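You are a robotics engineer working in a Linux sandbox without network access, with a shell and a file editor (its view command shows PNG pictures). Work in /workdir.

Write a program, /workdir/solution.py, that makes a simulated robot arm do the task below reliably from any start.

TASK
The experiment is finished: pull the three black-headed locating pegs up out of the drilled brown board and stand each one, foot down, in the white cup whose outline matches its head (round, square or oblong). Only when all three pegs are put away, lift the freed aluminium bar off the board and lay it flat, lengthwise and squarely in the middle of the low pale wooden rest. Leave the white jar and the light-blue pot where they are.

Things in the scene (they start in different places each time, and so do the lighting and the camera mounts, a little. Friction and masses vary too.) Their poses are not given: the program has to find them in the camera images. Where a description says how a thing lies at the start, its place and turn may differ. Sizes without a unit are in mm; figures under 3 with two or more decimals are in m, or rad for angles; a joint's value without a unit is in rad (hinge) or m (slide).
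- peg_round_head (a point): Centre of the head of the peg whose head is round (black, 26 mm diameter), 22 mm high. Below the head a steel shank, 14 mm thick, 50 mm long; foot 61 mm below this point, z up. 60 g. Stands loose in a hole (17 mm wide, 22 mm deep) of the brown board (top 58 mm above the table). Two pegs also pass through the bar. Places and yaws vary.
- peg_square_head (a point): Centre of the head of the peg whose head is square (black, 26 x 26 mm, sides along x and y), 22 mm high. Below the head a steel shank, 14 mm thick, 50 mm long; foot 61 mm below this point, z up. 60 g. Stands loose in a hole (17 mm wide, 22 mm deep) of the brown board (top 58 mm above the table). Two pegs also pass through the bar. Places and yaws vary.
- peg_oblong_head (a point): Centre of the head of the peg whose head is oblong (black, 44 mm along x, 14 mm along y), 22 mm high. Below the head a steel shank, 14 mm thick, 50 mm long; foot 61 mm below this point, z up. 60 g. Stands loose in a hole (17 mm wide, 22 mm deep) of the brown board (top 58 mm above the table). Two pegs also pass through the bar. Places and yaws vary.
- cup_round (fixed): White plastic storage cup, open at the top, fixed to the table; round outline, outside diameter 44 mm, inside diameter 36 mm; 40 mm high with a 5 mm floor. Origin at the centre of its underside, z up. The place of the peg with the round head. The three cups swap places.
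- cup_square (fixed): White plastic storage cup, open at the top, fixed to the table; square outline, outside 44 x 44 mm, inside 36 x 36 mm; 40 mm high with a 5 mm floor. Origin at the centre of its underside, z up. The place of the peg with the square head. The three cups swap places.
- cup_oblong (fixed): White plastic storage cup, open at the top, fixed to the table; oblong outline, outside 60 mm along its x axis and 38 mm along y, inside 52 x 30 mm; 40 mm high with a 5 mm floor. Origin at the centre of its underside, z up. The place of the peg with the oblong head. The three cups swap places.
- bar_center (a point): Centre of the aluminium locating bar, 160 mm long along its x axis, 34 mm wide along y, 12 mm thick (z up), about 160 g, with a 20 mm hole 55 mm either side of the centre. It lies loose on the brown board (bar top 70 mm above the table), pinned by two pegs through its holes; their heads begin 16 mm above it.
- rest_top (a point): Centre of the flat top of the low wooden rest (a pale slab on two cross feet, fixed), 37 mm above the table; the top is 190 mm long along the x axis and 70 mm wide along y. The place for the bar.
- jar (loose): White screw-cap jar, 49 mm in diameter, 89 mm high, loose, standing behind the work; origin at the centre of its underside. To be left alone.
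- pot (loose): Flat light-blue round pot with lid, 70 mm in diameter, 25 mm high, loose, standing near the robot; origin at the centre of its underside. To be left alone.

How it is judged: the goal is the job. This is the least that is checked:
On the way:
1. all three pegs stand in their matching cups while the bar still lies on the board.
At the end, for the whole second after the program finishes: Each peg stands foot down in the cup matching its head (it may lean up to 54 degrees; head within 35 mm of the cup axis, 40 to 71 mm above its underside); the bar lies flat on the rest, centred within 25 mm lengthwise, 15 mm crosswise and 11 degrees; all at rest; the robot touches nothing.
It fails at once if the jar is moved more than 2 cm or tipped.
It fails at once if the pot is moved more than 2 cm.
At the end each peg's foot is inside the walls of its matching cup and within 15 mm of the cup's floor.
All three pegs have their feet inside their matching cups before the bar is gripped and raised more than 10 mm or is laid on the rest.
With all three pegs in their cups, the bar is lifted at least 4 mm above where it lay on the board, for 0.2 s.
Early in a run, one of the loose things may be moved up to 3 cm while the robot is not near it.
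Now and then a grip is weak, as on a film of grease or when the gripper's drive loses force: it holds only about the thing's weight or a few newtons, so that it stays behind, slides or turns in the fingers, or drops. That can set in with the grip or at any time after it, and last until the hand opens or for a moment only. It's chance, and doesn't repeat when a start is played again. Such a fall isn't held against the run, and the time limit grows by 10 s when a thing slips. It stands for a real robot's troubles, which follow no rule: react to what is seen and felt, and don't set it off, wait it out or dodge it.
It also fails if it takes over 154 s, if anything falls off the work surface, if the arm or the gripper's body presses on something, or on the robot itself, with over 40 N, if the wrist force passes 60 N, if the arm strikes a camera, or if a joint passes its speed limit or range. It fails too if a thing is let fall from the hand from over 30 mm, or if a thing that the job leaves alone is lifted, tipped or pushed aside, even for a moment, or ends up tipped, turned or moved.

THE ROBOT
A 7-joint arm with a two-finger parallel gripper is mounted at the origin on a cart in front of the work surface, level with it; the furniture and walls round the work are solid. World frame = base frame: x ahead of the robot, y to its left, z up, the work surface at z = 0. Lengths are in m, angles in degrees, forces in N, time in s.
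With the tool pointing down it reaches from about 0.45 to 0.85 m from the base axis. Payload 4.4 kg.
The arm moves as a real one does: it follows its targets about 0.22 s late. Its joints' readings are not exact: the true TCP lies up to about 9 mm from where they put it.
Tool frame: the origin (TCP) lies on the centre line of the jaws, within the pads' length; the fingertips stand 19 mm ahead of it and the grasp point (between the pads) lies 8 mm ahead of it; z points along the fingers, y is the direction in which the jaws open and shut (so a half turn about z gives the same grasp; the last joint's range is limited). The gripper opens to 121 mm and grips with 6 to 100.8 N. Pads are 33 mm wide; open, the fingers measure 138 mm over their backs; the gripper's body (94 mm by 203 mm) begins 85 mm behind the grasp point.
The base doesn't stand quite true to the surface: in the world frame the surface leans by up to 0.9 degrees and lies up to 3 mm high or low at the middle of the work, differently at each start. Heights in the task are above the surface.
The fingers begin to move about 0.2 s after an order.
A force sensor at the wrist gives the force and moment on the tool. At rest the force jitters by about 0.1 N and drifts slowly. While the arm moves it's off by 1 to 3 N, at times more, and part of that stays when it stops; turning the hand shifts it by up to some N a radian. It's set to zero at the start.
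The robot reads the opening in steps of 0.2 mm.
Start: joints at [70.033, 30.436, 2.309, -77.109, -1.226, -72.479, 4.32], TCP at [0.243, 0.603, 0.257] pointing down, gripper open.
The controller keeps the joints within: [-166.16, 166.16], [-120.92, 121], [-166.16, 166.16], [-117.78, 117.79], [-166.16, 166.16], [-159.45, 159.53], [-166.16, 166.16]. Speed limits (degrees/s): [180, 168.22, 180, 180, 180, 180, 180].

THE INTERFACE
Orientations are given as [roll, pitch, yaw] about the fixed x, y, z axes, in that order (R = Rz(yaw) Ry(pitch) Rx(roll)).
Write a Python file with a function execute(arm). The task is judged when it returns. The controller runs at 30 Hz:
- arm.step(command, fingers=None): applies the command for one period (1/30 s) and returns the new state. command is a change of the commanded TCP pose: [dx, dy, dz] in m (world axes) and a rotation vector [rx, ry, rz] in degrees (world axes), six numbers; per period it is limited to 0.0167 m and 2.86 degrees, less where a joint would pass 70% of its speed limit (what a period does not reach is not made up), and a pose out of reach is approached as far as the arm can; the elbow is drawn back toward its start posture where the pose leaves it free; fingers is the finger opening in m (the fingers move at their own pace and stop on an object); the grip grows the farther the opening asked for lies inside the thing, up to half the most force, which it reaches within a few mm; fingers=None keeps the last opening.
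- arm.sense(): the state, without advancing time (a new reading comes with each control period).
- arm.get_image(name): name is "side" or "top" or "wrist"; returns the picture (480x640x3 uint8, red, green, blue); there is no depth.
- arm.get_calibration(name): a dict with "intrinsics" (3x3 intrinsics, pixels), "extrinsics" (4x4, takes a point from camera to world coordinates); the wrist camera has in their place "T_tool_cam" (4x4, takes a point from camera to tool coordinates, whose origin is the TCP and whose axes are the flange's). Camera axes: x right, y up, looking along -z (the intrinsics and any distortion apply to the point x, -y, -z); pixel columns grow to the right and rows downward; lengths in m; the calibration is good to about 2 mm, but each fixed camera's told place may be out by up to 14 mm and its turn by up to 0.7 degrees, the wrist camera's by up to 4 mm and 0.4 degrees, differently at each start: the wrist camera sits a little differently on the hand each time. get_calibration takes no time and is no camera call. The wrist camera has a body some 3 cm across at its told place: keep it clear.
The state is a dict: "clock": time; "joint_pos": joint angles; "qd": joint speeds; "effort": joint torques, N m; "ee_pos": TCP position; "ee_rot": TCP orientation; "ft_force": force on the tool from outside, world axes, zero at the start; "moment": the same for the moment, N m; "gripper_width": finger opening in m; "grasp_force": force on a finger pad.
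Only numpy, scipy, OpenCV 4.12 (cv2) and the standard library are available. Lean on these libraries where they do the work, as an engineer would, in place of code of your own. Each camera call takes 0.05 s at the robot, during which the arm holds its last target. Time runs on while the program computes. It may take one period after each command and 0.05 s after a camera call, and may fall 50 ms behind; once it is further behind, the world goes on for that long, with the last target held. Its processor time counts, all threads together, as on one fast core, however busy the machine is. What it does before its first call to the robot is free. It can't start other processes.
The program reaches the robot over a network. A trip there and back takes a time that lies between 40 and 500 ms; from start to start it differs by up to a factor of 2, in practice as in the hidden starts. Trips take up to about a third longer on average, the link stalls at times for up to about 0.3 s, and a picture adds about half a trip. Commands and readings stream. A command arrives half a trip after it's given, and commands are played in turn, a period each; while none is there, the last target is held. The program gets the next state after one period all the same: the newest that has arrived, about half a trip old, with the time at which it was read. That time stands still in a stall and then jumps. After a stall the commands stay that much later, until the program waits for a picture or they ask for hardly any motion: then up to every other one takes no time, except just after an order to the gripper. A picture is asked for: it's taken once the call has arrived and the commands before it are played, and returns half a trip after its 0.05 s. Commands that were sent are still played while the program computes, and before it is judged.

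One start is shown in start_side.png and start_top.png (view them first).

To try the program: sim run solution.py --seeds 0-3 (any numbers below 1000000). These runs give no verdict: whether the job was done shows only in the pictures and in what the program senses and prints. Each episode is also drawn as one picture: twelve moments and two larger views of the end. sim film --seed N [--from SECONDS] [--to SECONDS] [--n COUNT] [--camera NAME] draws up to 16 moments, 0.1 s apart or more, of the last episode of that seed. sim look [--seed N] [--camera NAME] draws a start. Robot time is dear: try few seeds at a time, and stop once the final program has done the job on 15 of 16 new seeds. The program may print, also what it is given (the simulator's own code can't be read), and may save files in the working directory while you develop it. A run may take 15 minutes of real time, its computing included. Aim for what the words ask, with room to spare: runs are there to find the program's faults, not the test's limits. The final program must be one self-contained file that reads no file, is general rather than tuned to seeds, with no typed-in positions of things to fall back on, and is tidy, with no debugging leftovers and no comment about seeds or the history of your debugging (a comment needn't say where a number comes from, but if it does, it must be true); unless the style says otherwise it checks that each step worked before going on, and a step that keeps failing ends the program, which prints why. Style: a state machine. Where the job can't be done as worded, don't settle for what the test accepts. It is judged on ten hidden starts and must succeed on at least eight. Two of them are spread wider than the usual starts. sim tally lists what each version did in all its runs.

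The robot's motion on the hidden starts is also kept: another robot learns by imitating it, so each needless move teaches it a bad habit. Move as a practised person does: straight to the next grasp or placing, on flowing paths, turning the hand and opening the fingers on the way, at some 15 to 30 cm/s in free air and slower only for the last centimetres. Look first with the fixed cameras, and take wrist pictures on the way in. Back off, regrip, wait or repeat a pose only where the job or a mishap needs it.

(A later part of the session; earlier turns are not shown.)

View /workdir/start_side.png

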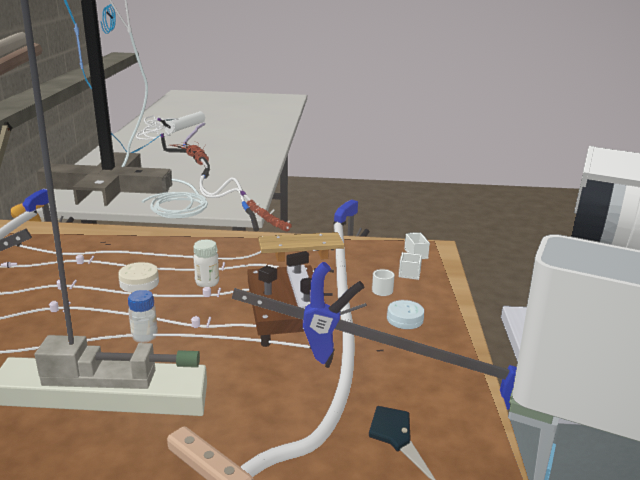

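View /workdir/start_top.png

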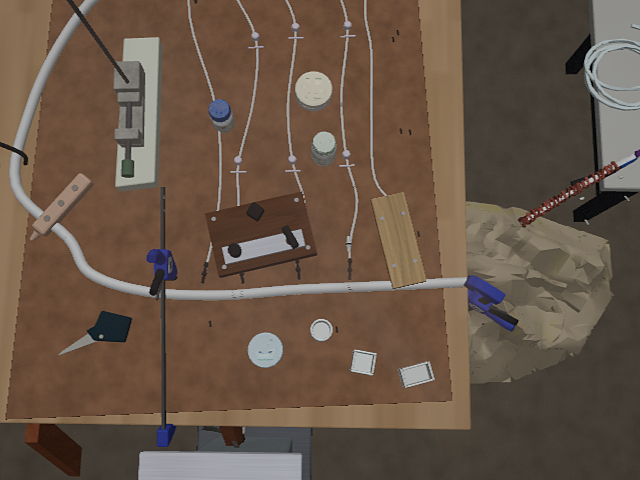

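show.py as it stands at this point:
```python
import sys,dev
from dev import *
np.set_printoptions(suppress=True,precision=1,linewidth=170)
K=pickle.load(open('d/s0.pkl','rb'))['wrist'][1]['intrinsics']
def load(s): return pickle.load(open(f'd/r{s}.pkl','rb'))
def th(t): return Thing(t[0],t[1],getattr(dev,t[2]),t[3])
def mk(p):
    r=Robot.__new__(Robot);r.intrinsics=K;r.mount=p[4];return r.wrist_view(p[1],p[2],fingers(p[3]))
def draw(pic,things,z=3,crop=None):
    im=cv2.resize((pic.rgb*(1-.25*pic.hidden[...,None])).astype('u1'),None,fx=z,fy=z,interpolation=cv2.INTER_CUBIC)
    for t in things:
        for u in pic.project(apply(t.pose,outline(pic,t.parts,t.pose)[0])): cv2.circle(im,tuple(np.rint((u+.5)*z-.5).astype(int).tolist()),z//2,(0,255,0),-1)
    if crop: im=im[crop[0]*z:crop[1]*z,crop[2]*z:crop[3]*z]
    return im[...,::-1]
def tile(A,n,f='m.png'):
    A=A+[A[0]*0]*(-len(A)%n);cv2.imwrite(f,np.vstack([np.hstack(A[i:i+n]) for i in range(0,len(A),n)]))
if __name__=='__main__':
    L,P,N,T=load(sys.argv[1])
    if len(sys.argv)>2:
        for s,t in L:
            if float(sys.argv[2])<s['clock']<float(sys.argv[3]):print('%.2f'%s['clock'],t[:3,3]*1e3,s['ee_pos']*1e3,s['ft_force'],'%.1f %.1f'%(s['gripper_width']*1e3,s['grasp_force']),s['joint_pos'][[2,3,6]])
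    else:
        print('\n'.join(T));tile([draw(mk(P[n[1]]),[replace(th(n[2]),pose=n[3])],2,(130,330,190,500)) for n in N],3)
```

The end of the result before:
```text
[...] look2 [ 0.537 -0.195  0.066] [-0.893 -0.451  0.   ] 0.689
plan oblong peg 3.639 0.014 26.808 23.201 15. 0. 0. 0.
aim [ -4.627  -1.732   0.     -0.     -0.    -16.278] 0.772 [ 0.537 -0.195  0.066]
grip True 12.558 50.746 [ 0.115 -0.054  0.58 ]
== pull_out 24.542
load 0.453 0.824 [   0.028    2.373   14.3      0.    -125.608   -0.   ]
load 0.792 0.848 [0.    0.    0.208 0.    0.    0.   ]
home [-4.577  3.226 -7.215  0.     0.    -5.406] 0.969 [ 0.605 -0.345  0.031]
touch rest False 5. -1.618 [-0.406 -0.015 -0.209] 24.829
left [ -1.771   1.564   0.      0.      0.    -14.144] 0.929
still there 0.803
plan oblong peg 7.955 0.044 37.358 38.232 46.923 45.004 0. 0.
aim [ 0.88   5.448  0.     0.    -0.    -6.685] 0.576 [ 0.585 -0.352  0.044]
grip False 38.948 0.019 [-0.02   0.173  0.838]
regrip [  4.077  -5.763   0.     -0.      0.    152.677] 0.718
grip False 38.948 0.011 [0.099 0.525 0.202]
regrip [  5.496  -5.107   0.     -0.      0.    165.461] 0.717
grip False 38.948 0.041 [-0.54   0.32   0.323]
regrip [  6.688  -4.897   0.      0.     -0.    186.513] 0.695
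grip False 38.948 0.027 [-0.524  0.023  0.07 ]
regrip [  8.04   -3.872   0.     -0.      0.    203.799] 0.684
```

```bash
cd /workdir; python3 -c "
from show import *
A=[]
for s,k in ((5,4),(9,1),(10,4),(25,11)):
  L,P,N,T=load(s);i=[n[0] for n in N].index('look2');A+=[draw(mk(P[n[1]]),[replace(th(n[2]),pose=n[3])],2,(100,320,220,460)) for n in N[i:i+k] if n[0]!='home']
  for n in N[i:i+k]:
    if n[0]=='close':
      t=replace(th(n[2]),pose=n[3]);k0=[m[1] for m in N if m[0] in('look2','left') and m[1]<n[1]][-1]
      for nm,ps in(('aim',[n[1]-1]),('close',[n[1]]),('look+aim',[k0,n[1]-1]),('look+close',[k0,n[1]])):
        f,sc=fit(t,[mk(P[q]) for q in ps],(X,Y,Z,YAW),(10,5,3));print(s,nm,(f-t.pose)[:3,3]*1e3,round(sc,2))
      print('  tips z',apply(P[n[1]][2],np.vstack(fingers(.026)))[:,2].min()*1e3,'head',t.position[2]*1e3,'low',t.corners()[:,2].min()*1e3,(np.linalg.inv(P[n[1]][2])@t.pose)[:3,3]*1e3)
tile(A,4)"
```

View /workdir/m.png

```text
5 aim [13.9  8.  -8.7] 0.89
5 close [13.2  6.2 -6.1] 0.8
5 look+aim [ 1.6 -1.4 -0.4] 0.55
5 look+close [ 1.5 -1.3  1.7] 0.62
  tips z 2.350000008112533 head 12.034445744294345 low -2.3474072649089064 [ 2.7 -0.4 18.8]
10 aim [-0.3  1.7 -8.5] 0.96
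10 close [-0.4  0.8 -7.5] 0.96
10 look+aim [-2.  -3.6  8.3] 0.66
10 look+close [-1.9 -3.4  4.7] 0.68
  tips z 19.640985359891133 head 17.041659173146872 low 2.6598061639436303 [-10.3   8.6  28.6]
25 aim [3.3 0.6 3.5] 0.78
25 close [-0.9  0.9  0.1] 0.81
25 look+aim [6.9 1.2 9.4] 0.7
25 look+close [ 7.2  1.2 14.4] 0.67
  tips z 66.10723173597485 head 65.80851387968723 low 58.80851387968722 [-35.6   6.1  23.4]
25 aim [  7.9   0.7 -10.5] 0.72
25 close [ 5.  -0.9 -7.6] 0.83
25 look+aim [ 13.9   0.2 -22.7] 0.51
25 look+close [ 11.9  -1.1 -15.3] 0.64
  tips z 42.93146835653345 head 44.31551527606883 low 31.856202766536583 [-17.   -6.8  21.6]
25 aim [ 6.4  1.5 -8.4] 0.81
25 close [ 4.9  0.4 -7.6] 0.84
25 look+aim [ 6.2  1.5 -8.3] 0.56
25 look+close [-0.6  0.8  0.1] 0.58
  tips z 43.02198286144271 head 44.31551527606883 low 31.856202766536583 [-15.3  -7.6  23.2]
```

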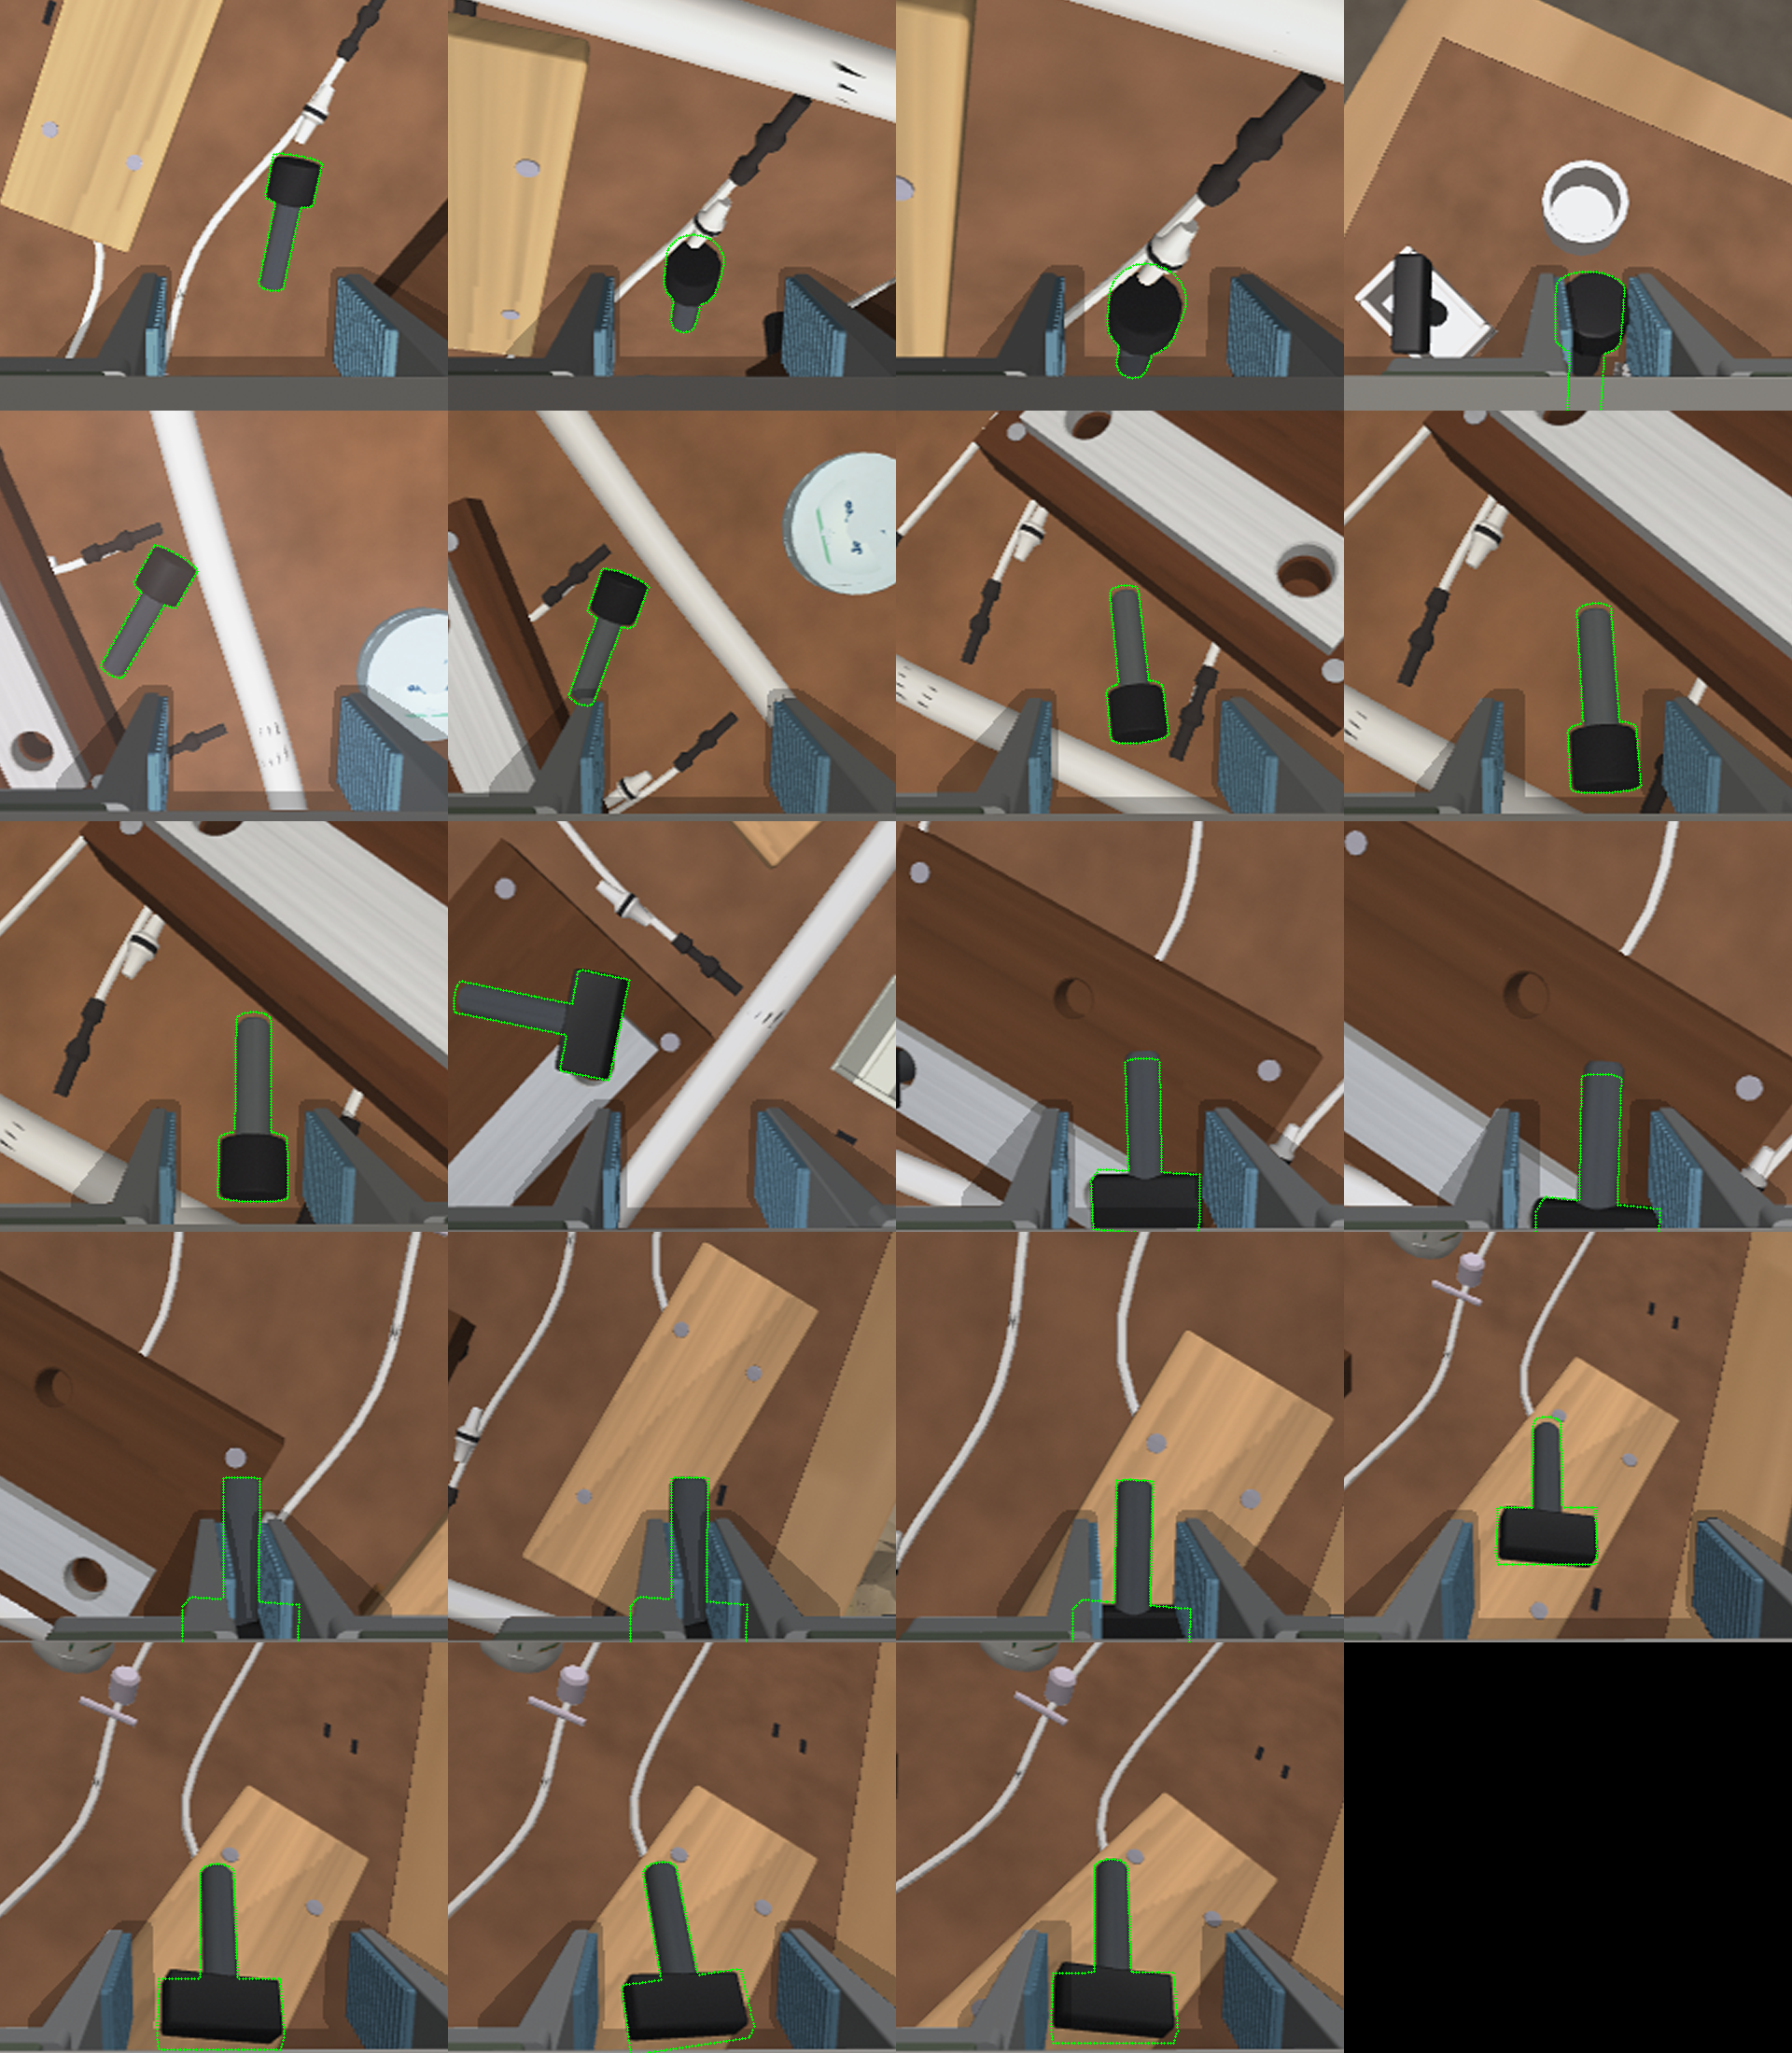

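```bash
cd /workdir && wc -l dev.py && sed -n 1,520p dev.py
```

```bash
cd /workdir && sed -n 520,1000p dev.py
```

```bash
cd /workdir && sed -n 1000,1500p dev.py; cat mk.py
```

```text
1468 dev.py
"""Put three locating pegs into their cups, then lay the freed bar on its rest.

The top camera finds everything roughly; wrist pictures taken on the way in refine each target by
fitting its known outline. A state machine (class Job) does the picking and placing and checks
each step. Poses are 4x4 matrices; lengths are in m, angles in rad, forces in N.
"""
from copy import copy
from dataclasses import dataclass, replace
from itertools import product

import cv2
import numpy as np
from scipy.interpolate import BPoly, CubicHermiteSpline, make_interp_spline
from scipy.optimize import least_squares, linear_sum_assignment
from scipy.spatial.transform import Rotation, Slerp

cv2.setNumThreads(1)

# ---------------------------------------------------------------- geometry

UP = np.array([0.0, 0.0, 1.0])
DEG = np.pi / 180


def pose(position=(0, 0, 0), rotation=np.eye(3)):
    result = np.eye(4)
    result[:3, :3], result[:3, 3] = rotation, position
    return result


def turn(vector):
    return cv2.Rodrigues(np.asarray(vector, float))[0]


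def turn_between(start, end):
    """Rotation vector (world axes) that takes one pose's orientation to another's."""
    return Rotation.from_matrix(end[:3, :3] @ start[:3, :3].T).as_rotvec()


def nudged(frame, change):
    """The pose shifted by change[:3] and turned about its own origin by change[3:]."""
    return pose(frame[:3, 3] + change[:3], turn(change[3:]) @ frame[:3, :3])


def difference(start, end):
    """The change that nudges one pose into another."""
    return np.r_[end[:3, 3] - start[:3, 3], turn_between(start, end)]


def span(first, second):
    """Horizontal distance between two poses."""
    return np.linalg.norm(first[:2, 3] - second[:2, 3])


def apply(frame, points):
    """The points as placed by a pose, or by each of a stack of poses."""
    return points @ np.swapaxes(frame[..., :3, :3], -1, -2) + frame[..., None, :3, 3]


def unit(vector):
    return vector / (np.linalg.norm(vector, axis=-1, keepdims=True) + 1e-12)


def heading(vector):
    return np.arctan2(vector[1], vector[0])


def wrap(angle):
    return (angle + np.pi) % (2 * np.pi) - np.pi


def ease(share):
    share = np.clip(share, 0, 1)
    return share * share * (3 - 2 * share)


def box(length, width, bottom, top):
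    return np.array(list(product((-length / 2, length / 2), (-width / 2, width / 2), (bottom, top))))


def cylinder(diameter, bottom, top):
    angles = np.linspace(0, 2 * np.pi, 24, endpoint=False)
    return np.array([(diameter / 2 * np.cos(a), diameter / 2 * np.sin(a), z)
                     for a in angles for z in (bottom, top)])


def lattice(*spans, pitch=0.015):
    """Points that fill the box with the given (low, high) spans."""
    return np.array(list(product(*(np.linspace(a, b, int(np.ceil(abs(b - a) / pitch)) + 1) for a, b in spans))))


# ---------------------------------------------------------------- the things

BOARD_TOP, REST_TOP, CUP_RIM, CUP_FLOOR = 0.058, 0.037, 0.040, 0.005
BAR_LEVEL, HEAD_LEVEL, PEG_FOOT = 0.064, 0.097, 0.061
BAR_SIZE, REST_SIZE, BOARD_SIZE = (0.160, 0.034), (0.190, 0.070), (0.200, 0.130)
BAR_HALF_THICK, HEAD_HALF_HIGH = 0.006, 0.011
MAT_GREEN = 82  # the top picture is scaled so that the brown mat has this much green
BAR_GLARE = 0.0018  # the bright bar looks a little larger than it is, and so this much higher
HEADS = {"round": cylinder(0.026, -HEAD_HALF_HIGH, HEAD_HALF_HIGH),
         "square": box(0.026, 0.026, -HEAD_HALF_HIGH, HEAD_HALF_HIGH),
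         "oblong": box(0.044, 0.014, -HEAD_HALF_HIGH, HEAD_HALF_HIGH)}
CUPS = {"round": cylinder(0.044, 0, CUP_RIM),
        "square": box(0.044, 0.044, 0, CUP_RIM),
        "oblong": box(0.060, 0.038, 0, CUP_RIM)}
# The ways a peg lies on a flat surface: height of the head's centre, tilt from upright and spin in degrees.
LYING = {"round": [(0.0142, 83, 0)], "square": [(0.0142, 83, 0)], "oblong": [(0.007, 90, 90), (0.0242, 73.3, 0)]}
SHANK = cylinder(0.014, -PEG_FOOT, -HEAD_HALF_HIGH)
SHANK_ABOVE_BOARD = cylinder(0.014, BOARD_TOP - HEAD_LEVEL, -HEAD_HALF_HIGH)
BAR = box(*BAR_SIZE, -BAR_HALF_THICK, BAR_HALF_THICK)
REST = box(*REST_SIZE, -0.001, 0)
BOARD = box(*BOARD_SIZE, -0.028, 0)


def is_warm(rgb):
    """Wood and the brown mat, as against anything grey, white, black or blue."""
    return rgb[..., 0] - rgb[..., 2] > 0.24 * rgb[..., 0] + 3


def is_neutral(rgb):
    return ~is_warm(rgb)


def is_white(rgb):
    return is_neutral(rgb) & (rgb[..., 1] > 80)


def is_dark(rgb):
    return is_neutral(rgb) & (rgb[..., 1] < 108)


def paleness(rgb):
    """How light a wood is; whatever is not wood counts as the mat."""
    return np.where(is_warm(rgb), rgb[..., 1], MAT_GREEN)


def is_pale_wood(rgb):
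    green = rgb[..., 1] * is_warm(rgb)
    return green > 0.82 * np.percentile(green, 80)


def is_dark_wood(rgb):
    red = rgb[..., 0]
    return is_warm(rgb) & (red < np.percentile(red, (25, 75)).mean())


def is_pad_blue(rgb):
    return rgb[..., 2] - rgb[..., 0] > 0.2 * rgb[..., 2] + 3


def is_clamp_blue(rgb):
    return rgb[..., 2] > 1.5 * rgb[..., 1] + 12


@dataclass(eq=False)
class Thing:
    """A rigid thing made of convex parts (arrays of corners), told from its background by colour."""
    name: str
    parts: list
    colour: object
    pose: np.ndarray

    @property
    def position(self):
        return self.pose[:3, 3]

    def corners(self):
        return apply(self.pose, np.vstack(self.parts))

    def body(self):
        """Points that fill it, in its own frame."""
        return np.vstack([lattice(*zip(part.min(axis=0), part.max(axis=0)), pitch=0.012) for part in self.parts])


class Failure(Exception):
    """A step cannot be done; the text says why."""


# ---------------------------------------------------------------- seeing

CAMERA_AXES = np.diag([1.0, -1.0, -1.0, 1.0])
X, Y, Z, ROLL, PITCH, YAW = ANY_WAY = range(6)
ON_SURFACE = (X, Y, YAW)


class Picture:
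    """An image, where it was taken from, and a mask of the pixels that something in front hides."""

    def __init__(self, image, intrinsics, camera):
        self.rgb = image.astype(np.float32)
        self.intrinsics, self.camera = intrinsics, camera
        self.hidden = np.zeros(image.shape[:2], np.uint8)

    def project(self, points):
        seen = (points - self.camera[:3, 3]) @ (self.camera[:3, :3] @ self.intrinsics.T)
        return seen[..., :2] / np.maximum(seen[..., 2:], 0.01)

    def on_level(self, pixels, level):
        """Where the rays through the pixels meet a horizontal plane."""
        rays = np.c_[pixels, np.ones(len(pixels))] @ np.linalg.inv(self.intrinsics).T @ self.camera[:3, :3].T
        return self.camera[:3, 3] + rays * (level - self.camera[2, 3]) / np.minimum(rays[:, 2:], -0.01)

    def colours(self, pixels):
        return cv2.remap(self.rgb, pixels.astype(np.float32), None, cv2.INTER_LINEAR)

    def shows(self, pixels):
        rows = pixels.astype(np.float32).reshape(-1, *pixels.shape[-2:])
        return cv2.remap(self.hidden, rows, None, cv2.INTER_NEAREST, borderValue=1).reshape(pixels.shape[:-1]) == 0

    def hide(self, corners):
        hull = cv2.convexHull(np.rint(self.project(corners)).astype(np.int32))
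        cv2.fillConvexPoly(self.hidden, hull, 1)
        cv2.polylines(self.hidden, [hull], True, 1, 5)


def outline(picture, parts, frame):
    """Points (in the thing's frame) along its silhouette, and their outward normals in the picture."""
    pixels = [picture.project(apply(frame, part)).astype(np.float32) for part in parts]
    hulls = [cv2.convexHull(p, returnPoints=False).ravel() for p in pixels]
    points, normals = [], []
    for index, (part, hull) in enumerate(zip(parts, hulls)):
        ring = np.r_[hull, hull[0]]
        sides = np.diff(pixels[index][ring], axis=0)
        run = np.r_[0, np.cumsum(np.linalg.norm(sides, axis=1))]
        stations = np.linspace(0, run[-1], int(np.clip(run[-1] / 1.5, 30, 120)), endpoint=False)
        along = np.stack([np.interp(stations, run, column) for column in part[ring].T], axis=1)
        outward = unit(sides[np.searchsorted(run, stations, "right") - 1][:, ::-1] * [1, -1])
        free = np.ones(len(along), bool)
        for other in set(range(len(parts))) - {index}:
            cover = pixels[other][hulls[other]]
            free &= [cv2.pointPolygonTest(cover, p, False) < 0 for p in picture.project(apply(frame, along)).tolist()]
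        points.append(along[free])
        normals.append(outward[free])
    return np.vstack(points), np.vstack(normals)


def match_edges(picture, thing, frame, reach):
    """Look across the expected silhouette, up to reach pixels, for where the thing's colour ends.

    Returns the matched silhouette points, their normals, the edge pixels, and how many were in view.
    """
    points, normals = outline(picture, thing.parts, frame)
    pixels = picture.project(apply(frame, points))
    offsets = np.arange(-reach - 5, reach + 5.1, 0.5)
    between = offsets[:-1] + 0.25
    profiles = picture.colours(pixels[:, None] + offsets[:, None] * normals[:, None])
    inside = thing.colour(profiles)
    ends = inside[:, :-1] & ~inside[:, 1:] & (np.abs(between) < reach)
    nearest = np.where(ends, np.abs(between), np.inf).argmin(axis=1)
    steps = np.diff(profiles, axis=1)
    if thing.colour is is_neutral:  # red minus blue ignores shading, so it can be followed across a blurred edge
        strength, window = np.maximum(steps[..., 0] - steps[..., 2] - 1, 0), nearest[:, None] + np.arange(-9, 8)
    else:
        strength, window = (steps ** 2).sum(axis=2), nearest[:, None] + np.arange(-3, 4)
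    weights = np.take_along_axis(strength, window, axis=1) + 1e-6
    edges = pixels + np.average(between[window], axis=1, weights=weights)[:, None] * normals
    in_view = picture.shows(pixels)
    found = ends.any(axis=1) & in_view & picture.shows(edges)
    return points[found], normals[found], edges[found], in_view.sum()


def fit(thing, pictures, free, reaches=(10, 5, 3)):
    """Fit the thing's silhouette to the pictures, changing only the free coordinates.

    Returns the pose and a score: the share of the visible silhouette that lies on an edge.
    """
    basis = np.diag([0.001] * 3 + [0.03] * 3)[:, list(free)]

    def misses(frame, matches):
        return np.concatenate([((picture.project(apply(frame, points)) - edges) * normals).sum(axis=1)
                               for picture, (points, normals, edges, _) in zip(pictures, matches)])

    def residuals(change, matches):
        return np.r_[misses(nudged(thing.pose, basis @ change), matches), 0.05 * change]

    change, frame = np.zeros(len(free)), thing.pose
    for reach in reaches:
        matches = [match_edges(picture, thing, frame, reach) for picture in pictures]
        if sum(len(match[0]) for match in matches) < 12:
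            return thing.pose, 0.0
        change = least_squares(residuals, change, args=(matches,), loss="cauchy", f_scale=reach / 6,
                               x_scale=10.0, ftol=1e-3, max_nfev=12).x
        frame = nudged(thing.pose, basis @ change)
    in_view = sum(match[3] for match in matches)
    return frame, np.exp(-0.5 * misses(frame, matches) ** 2).sum() / max(in_view, 25)


def likeness(thing, picture):
    """A quick, tolerant score for the thing's pose as it is."""
    points, normals, edges, in_view = match_edges(picture, thing, thing.pose, 6)
    misses = ((picture.project(apply(thing.pose, points)) - edges) * normals).sum(axis=1)
    return np.exp(-0.5 * (misses / 2.5) ** 2).sum() / max(in_view, 50)


def fit_nearby(thing, picture):
    """Place and turn of a thing that is within a couple of centimetres of where it is thought to be."""
    fits = [fit(thing, [picture], ON_SURFACE, (12, 6, 3, 2))]
    if fits[0][1] < 0.75:
        trials = [replace(thing, pose=pose(offset) @ thing.pose)
                  for offset in lattice((-0.012, 0.012), (-0.012, 0.012), (0, 0), pitch=0.012)]
        fits.append(fit(max(trials, key=lambda trial: likeness(trial, picture)), [picture], ON_SURFACE, (12, 6, 3, 2)))
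    return max(fits, key=lambda result: result[1])


def best_fit(thing, guesses, pictures, free):
    """Pose and score of the thing, fitted from those guessed poses that its colour fills best."""
    picture = pictures[-1]
    inner = np.vstack([part.mean(axis=0) + (part[::1 if len(part) == 8 else 7] - part.mean(axis=0)) * share
                       for part in thing.parts for share in (0.2, 0.5, 0.75)])

    def evidence(frames):
        pixels = picture.project(apply(frames, inner))
        return np.where(thing.colour(picture.colours(pixels)), 1, -1) * picture.shows(pixels)

    results = [(thing.pose, 0.0)]
    for index in np.argsort(-evidence(np.array(guesses)).sum(axis=1))[:10] if guesses else []:
        frame, score = fit(replace(thing, pose=guesses[index]), pictures, free, (8, 4, 3, 2))
        votes = evidence(frame[None])
        if votes.mean() > 0.2 and -0.02 < frame[Z, 3] < 0.125:
            results.append((frame, score * min(1.0, 0.25 + votes.sum() / np.abs(votes).sum())))
    return max(results, key=lambda result: result[1])


def ground_grid(centre, radius, pitch, level):
    """Square grid of points on a horizontal plane; columns run along x and rows along y."""
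    steps = np.arange(-round(radius / pitch), round(radius / pitch) + 1) * pitch
    x, y = np.meshgrid(centre[0] + steps, centre[1] + steps)
    return np.dstack([x, y, np.full_like(x, level)])


def find_slab(picture, feature, size, level, centre, radius, yaws=np.arange(0, 180, 6) * DEG):
    """Pose of the flat rectangle that stands out most in the feature on all of its four sides."""
    pitch, rim = 0.004, 3
    grid = ground_grid(centre, radius + 0.7 * size[0], pitch, level)
    within = (np.linalg.norm(grid[..., :2] - centre[:2], axis=2) < radius).astype(np.uint8)
    flat = feature(picture.colours(picture.project(grid))).astype(np.float32)
    middle = len(flat) // 2
    length, width = (int(side / pitch / 2) * 2 + 1 for side in size)
    candidates = []
    for yaw in yaws:
        turned = cv2.warpAffine(flat, cv2.getRotationMatrix2D((middle, middle), yaw / DEG, 1), flat.shape,
                                borderMode=cv2.BORDER_REPLICATE)
        ends, flanks = cv2.blur(turned, (rim, width)), cv2.blur(turned, (length, rim))
        around = [np.roll(strip, sign * (extent // 2 + rim), axis)
                  for strip, extent, axis in ((ends, length, 1), (flanks, width, 0)) for sign in (1, -1)]
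        _, contrast, _, cell = cv2.minMaxLoc(cv2.blur(turned, (length, width)) - np.max(around, axis=0), within)
        rotation = turn(UP * yaw)
        offset = rotation @ np.r_[np.subtract(cell, middle) * pitch, 0]
        candidates.append((contrast, pose(grid[middle, middle] + offset, rotation)))
    return max(candidates, key=lambda candidate: candidate[0])[1]


def thick_mask(picture, colour, thickness, level, operation=cv2.MORPH_OPEN):
    """Pixels of the colour, without anything thinner than the given thickness."""
    size = int(thickness * picture.intrinsics[0, 0] / (picture.camera[2, 3] - level) / 2) * 2 + 1
    mask = (colour(picture.rgb) & (picture.hidden == 0)).astype(np.uint8)
    mask = cv2.morphologyEx(mask, cv2.MORPH_CLOSE, np.ones((3, 3), np.uint8))
    return cv2.morphologyEx(mask, operation, cv2.getStructuringElement(cv2.MORPH_ELLIPSE, (size, size)))


def find_blobs(picture, colour, level, thickness, longest):
    """Rough poses (x along the longer side) of patches of the colour within the given sizes."""
    cores = thick_mask(picture, colour, thickness, level, cv2.MORPH_ERODE)  # eroding parts patches that touch
    blobs = []
    for contour in cv2.findContours(cores, cv2.RETR_LIST, cv2.CHAIN_APPROX_SIMPLE)[0]:
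        centre, sides, angle = cv2.minAreaRect(picture.on_level(contour[:, 0], level)[:, :2].astype(np.float32))
        if 0.006 <= max(sides) <= longest - thickness:
            blobs.append(pose((*centre, level), turn(UP * (angle + 90 * (sides[1] > sides[0])) * DEG)))
    return blobs


def tell_shapes_apart(picture, blobs, models, colour, noun):
    """Give each model the blob that its silhouette fits best."""
    if len(blobs) < len(models):
        raise Failure(f"only {len(blobs)} {noun}s are to be seen")
    fits = [[max((fit(Thing(noun, [model], colour, blob @ pose(-model.mean(axis=0), turn(UP * twist))),
                      [picture], ON_SURFACE, (4, 2))
                  for twist in ((0, 45 * DEG) if shape == "square" else (0,))), key=lambda result: result[1])
             for blob in blobs] for shape, model in models.items()]
    scores = np.array([[score for _, score in row] for row in fits])
    chosen = linear_sum_assignment(scores, maximize=True)[1]
    things = {}
    for (shape, model), row, column in zip(models.items(), fits, chosen):
        frame, score = row[column]
        if score < 0.5:
            raise Failure(f"nothing looks like the {shape} {noun}")
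        things[shape] = Thing(f"{shape} {noun}", [model], colour, frame)
    return things


def dark_spots(picture, near):
    """The pixel at the thickest part of each peg-sized dark patch, nearest to the point first."""
    mask = thick_mask(picture, is_dark, 0.012, 0)
    bulk = cv2.GaussianBlur(mask.astype(np.float32), None, 7)
    count, labels, stats, _ = cv2.connectedComponentsWithStats(mask)
    pixels = [cv2.minMaxLoc(bulk, (labels == label).astype(np.uint8))[3]
              for label in range(1, count) if 150 < stats[label, cv2.CC_STAT_AREA] < 5000]
    distances = [np.linalg.norm((picture.on_level([pixel], 0.02)[0] - near)[:2]) for pixel in pixels]
    return [pixel for distance, pixel in sorted(zip(distances, pixels))[:5] if distance < 0.25]


def peg_guesses(picture, pixel, attitudes):
    """Poses that put some part of a peg on the pixel, in every heading, for each (head level, tilt, spin)."""
    guesses = []
    for (level, tilt, spin), yaw in product(attitudes, np.arange(0, 360, 12) * DEG):
        rotation = turn(UP * yaw) @ turn((0, tilt * DEG, 0)) @ turn(UP * spin * DEG)
        for below_head in (0, 0.012, 0.024, 0.036, 0.048):
            offset = rotation[:, Z] * below_head
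            guesses.append(pose(picture.on_level([pixel], level - offset[Z])[0] + offset, rotation))
    return guesses


# ---------------------------------------------------------------- the scene

class Scene:
    """Where the things are believed to be, and a map of how high everything stands."""

    MAP_RADIUS, MAP_PITCH = 0.48, 0.003

    def __init__(self, top, side):
        top.rgb *= MAT_GREEN / np.median(top.rgb[..., 1][is_warm(top.rgb)])
        self.centre = top.on_level([top.intrinsics[:2, 2]], 0)[0]
        self.bar = Thing("bar", [BAR], is_neutral, find_slab(top, is_white, BAR_SIZE, BAR_LEVEL, self.centre, 0.3))
        self.rest = Thing("rest", [REST], is_pale_wood,
                          find_slab(top, paleness, REST_SIZE, REST_TOP, self.centre, 0.3))
        for thing in (self.bar, self.rest):
            thing.pose, score = fit(thing, [top], ON_SURFACE, (5, 2))
            if score < 0.4:
                raise Failure(f"the {thing.name} is not to be seen")
        self.board = Thing("board", [BOARD], is_dark_wood,
                           find_slab(top, lambda rgb: -paleness(rgb), BOARD_SIZE, BOARD_TOP,
                                     self.bar.position, 0.05, [heading(self.bar.pose[:, X])]))
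        self.board.pose, _ = fit(self.board, [top], ON_SURFACE, (8, 3))
        heads = [blob for blob in find_blobs(top, is_dark, HEAD_LEVEL, 0.009, 0.06) if span(blob, self.bar.pose) < 0.11]
        cups = [blob for blob in find_blobs(top, is_neutral, CUP_RIM / 2, 0.03, 0.08) if span(blob, pose()) < FAR_REACH]
        self.pegs = tell_shapes_apart(top, heads, HEADS, is_dark, "peg")
        self.cups = tell_shapes_apart(top, cups, CUPS, is_neutral, "cup")
        for peg in self.pegs.values():
            peg.parts.append(SHANK)
        self.things = [self.board, self.rest, self.bar, *self.cups.values(), *self.pegs.values()]
        self.clutter = self._map_clutter(top, side)

    def _map_clutter(self, top, side):
        """Heights of the tubes, pots, jars and clamps, judged from their colour and bulk.

        A clamp is a blue patch with the slim dark parts joined to it; the side camera tells if it stands tall.
        """
        def covers(mask, level, picture=top):
            pixels = picture.project(ground_grid(self.centre, self.MAP_RADIUS, self.MAP_PITCH, level))
            return cv2.remap(mask.astype(np.uint8), pixels.astype(np.float32), None, cv2.INTER_NEAREST) > 0

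        for thing in self.things:
            top.hide(thing.corners())
        tubes, bulky = thick_mask(top, is_white, 0.014, 0), thick_mask(top, is_white, 0.04, 0)
        blue = is_clamp_blue(top.rgb)
        floor = cv2.dilate(thick_mask(top, is_dark, 0.04, 0), None, iterations=3) > 0
        clamps = blue | (thick_mask(top, is_dark, 0.004, 0) > 0) & ~floor
        raised = covers(clamps, 0.13)
        labels = cv2.connectedComponents(cv2.dilate(raised.astype(np.uint8), None))[1]
        blue_from_side = cv2.dilate(is_clamp_blue(side.rgb).astype(np.uint8), None, iterations=12)
        tall = raised & np.isin(labels, labels[covers(blue, 0.16) & covers(blue_from_side, 0.16, side)])
        layers = [(0.025, covers(tubes, 0.02)), (0.06, covers(blue, 0.04)),
                  (0.095, covers(bulky, 0.01) & covers(bulky, 0.08)),
                  (0.15, tall), (0.21, tall & covers(clamps, 0.19))]
        return np.max([height * cells for height, cells in layers], axis=0).astype(np.float32)

    def shift(self, offset):
        self.centre = self.centre + offset
        for thing in self.things:
            thing.pose = pose(offset) @ thing.pose

    def register(self, picture, least_score):
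        """Shift the whole scene to where a wrist picture shows the pegs and the bar; False if it is unclear."""
        pegs = [replace(peg, parts=[peg.parts[0], SHANK_ABOVE_BOARD]) for peg in self.pegs.values()]

        def moved(offset):
            return [replace(peg, pose=pose(offset) @ peg.pose) for peg in pegs]

        offsets = [blob[:3, 3] - peg.position for blob in find_blobs(picture, is_dark, HEAD_LEVEL, 0.009, 0.07)
                   for peg in pegs if span(blob, peg.pose) < 0.06]
        rough = max(offsets, key=lambda offset: sum(likeness(peg, picture) for peg in moved(offset)), default=UP * 0)
        fits = [fit(peg, [picture], (X, Y), (8, 3)) for peg in moved(rough)]
        if np.median([score for _, score in fits]) < least_score:
            return False
        self.shift(np.median([frame[:3, 3] - peg.position for (frame, _), peg in zip(fits, pegs)], axis=0))
        for (frame, _), peg in zip(fits, pegs):
            picture.hide(apply(frame, peg.parts[0]))
        frame, score = fit(self.bar, [picture], (X, Y, Z, YAW), (6, 3, 2))
        dbg("bar", frame[:3, 3] * 1e3, (frame[:3, 3] - self.bar.position) * 1e3, score, [s for _, s in fits])  #DBG
        if score > 0.6 and np.linalg.norm(frame[:3, 3] - self.bar.position) < 0.018:
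            self.shift(frame[:3, 3] - self.bar.position - UP * BAR_GLARE)
        return True

    def view_of(self, thing, level, picture):
        """A copy of the picture in which whatever could hide the thing at that level is masked."""
        view = copy(picture)
        view.hidden = picture.hidden.copy()
        for peg in self.pegs.values():
            if peg is not thing:
                view.hide(apply(peg.pose, 1.15 * peg.parts[0]))
                view.hide(apply(peg.pose, SHANK_ABOVE_BOARD))
        for slab in (self.board, self.rest):
            if slab.position[Z] > level + 0.008:
                view.hide(slab.corners())
        return view

    def locate(self, thing, shape, picture, near):
        """Pose and score of a fallen peg or bar (shape None), and the ways in which that pose is in doubt.

        A pose lying flat on a known surface is preferred to one propped up on something.
        """
        surfaces = (self.centre[Z], self.rest.position[Z], self.board.position[Z])
        open_view, tries = self.view_of(thing, np.inf, picture), []
        for surface in surfaces:
            view = self.view_of(thing, surface, picture)
            if shape:
                attitudes = [(surface + level, tilt, spin) for level, tilt, spin in LYING[shape]]
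                tries += [(peg_guesses(view, pixel, attitudes), view, ON_SURFACE) for pixel in dark_spots(view, near)]
            else:
                guess = find_slab(view, is_white, BAR_SIZE, surface + BAR_HALF_THICK, near, 0.16)
```

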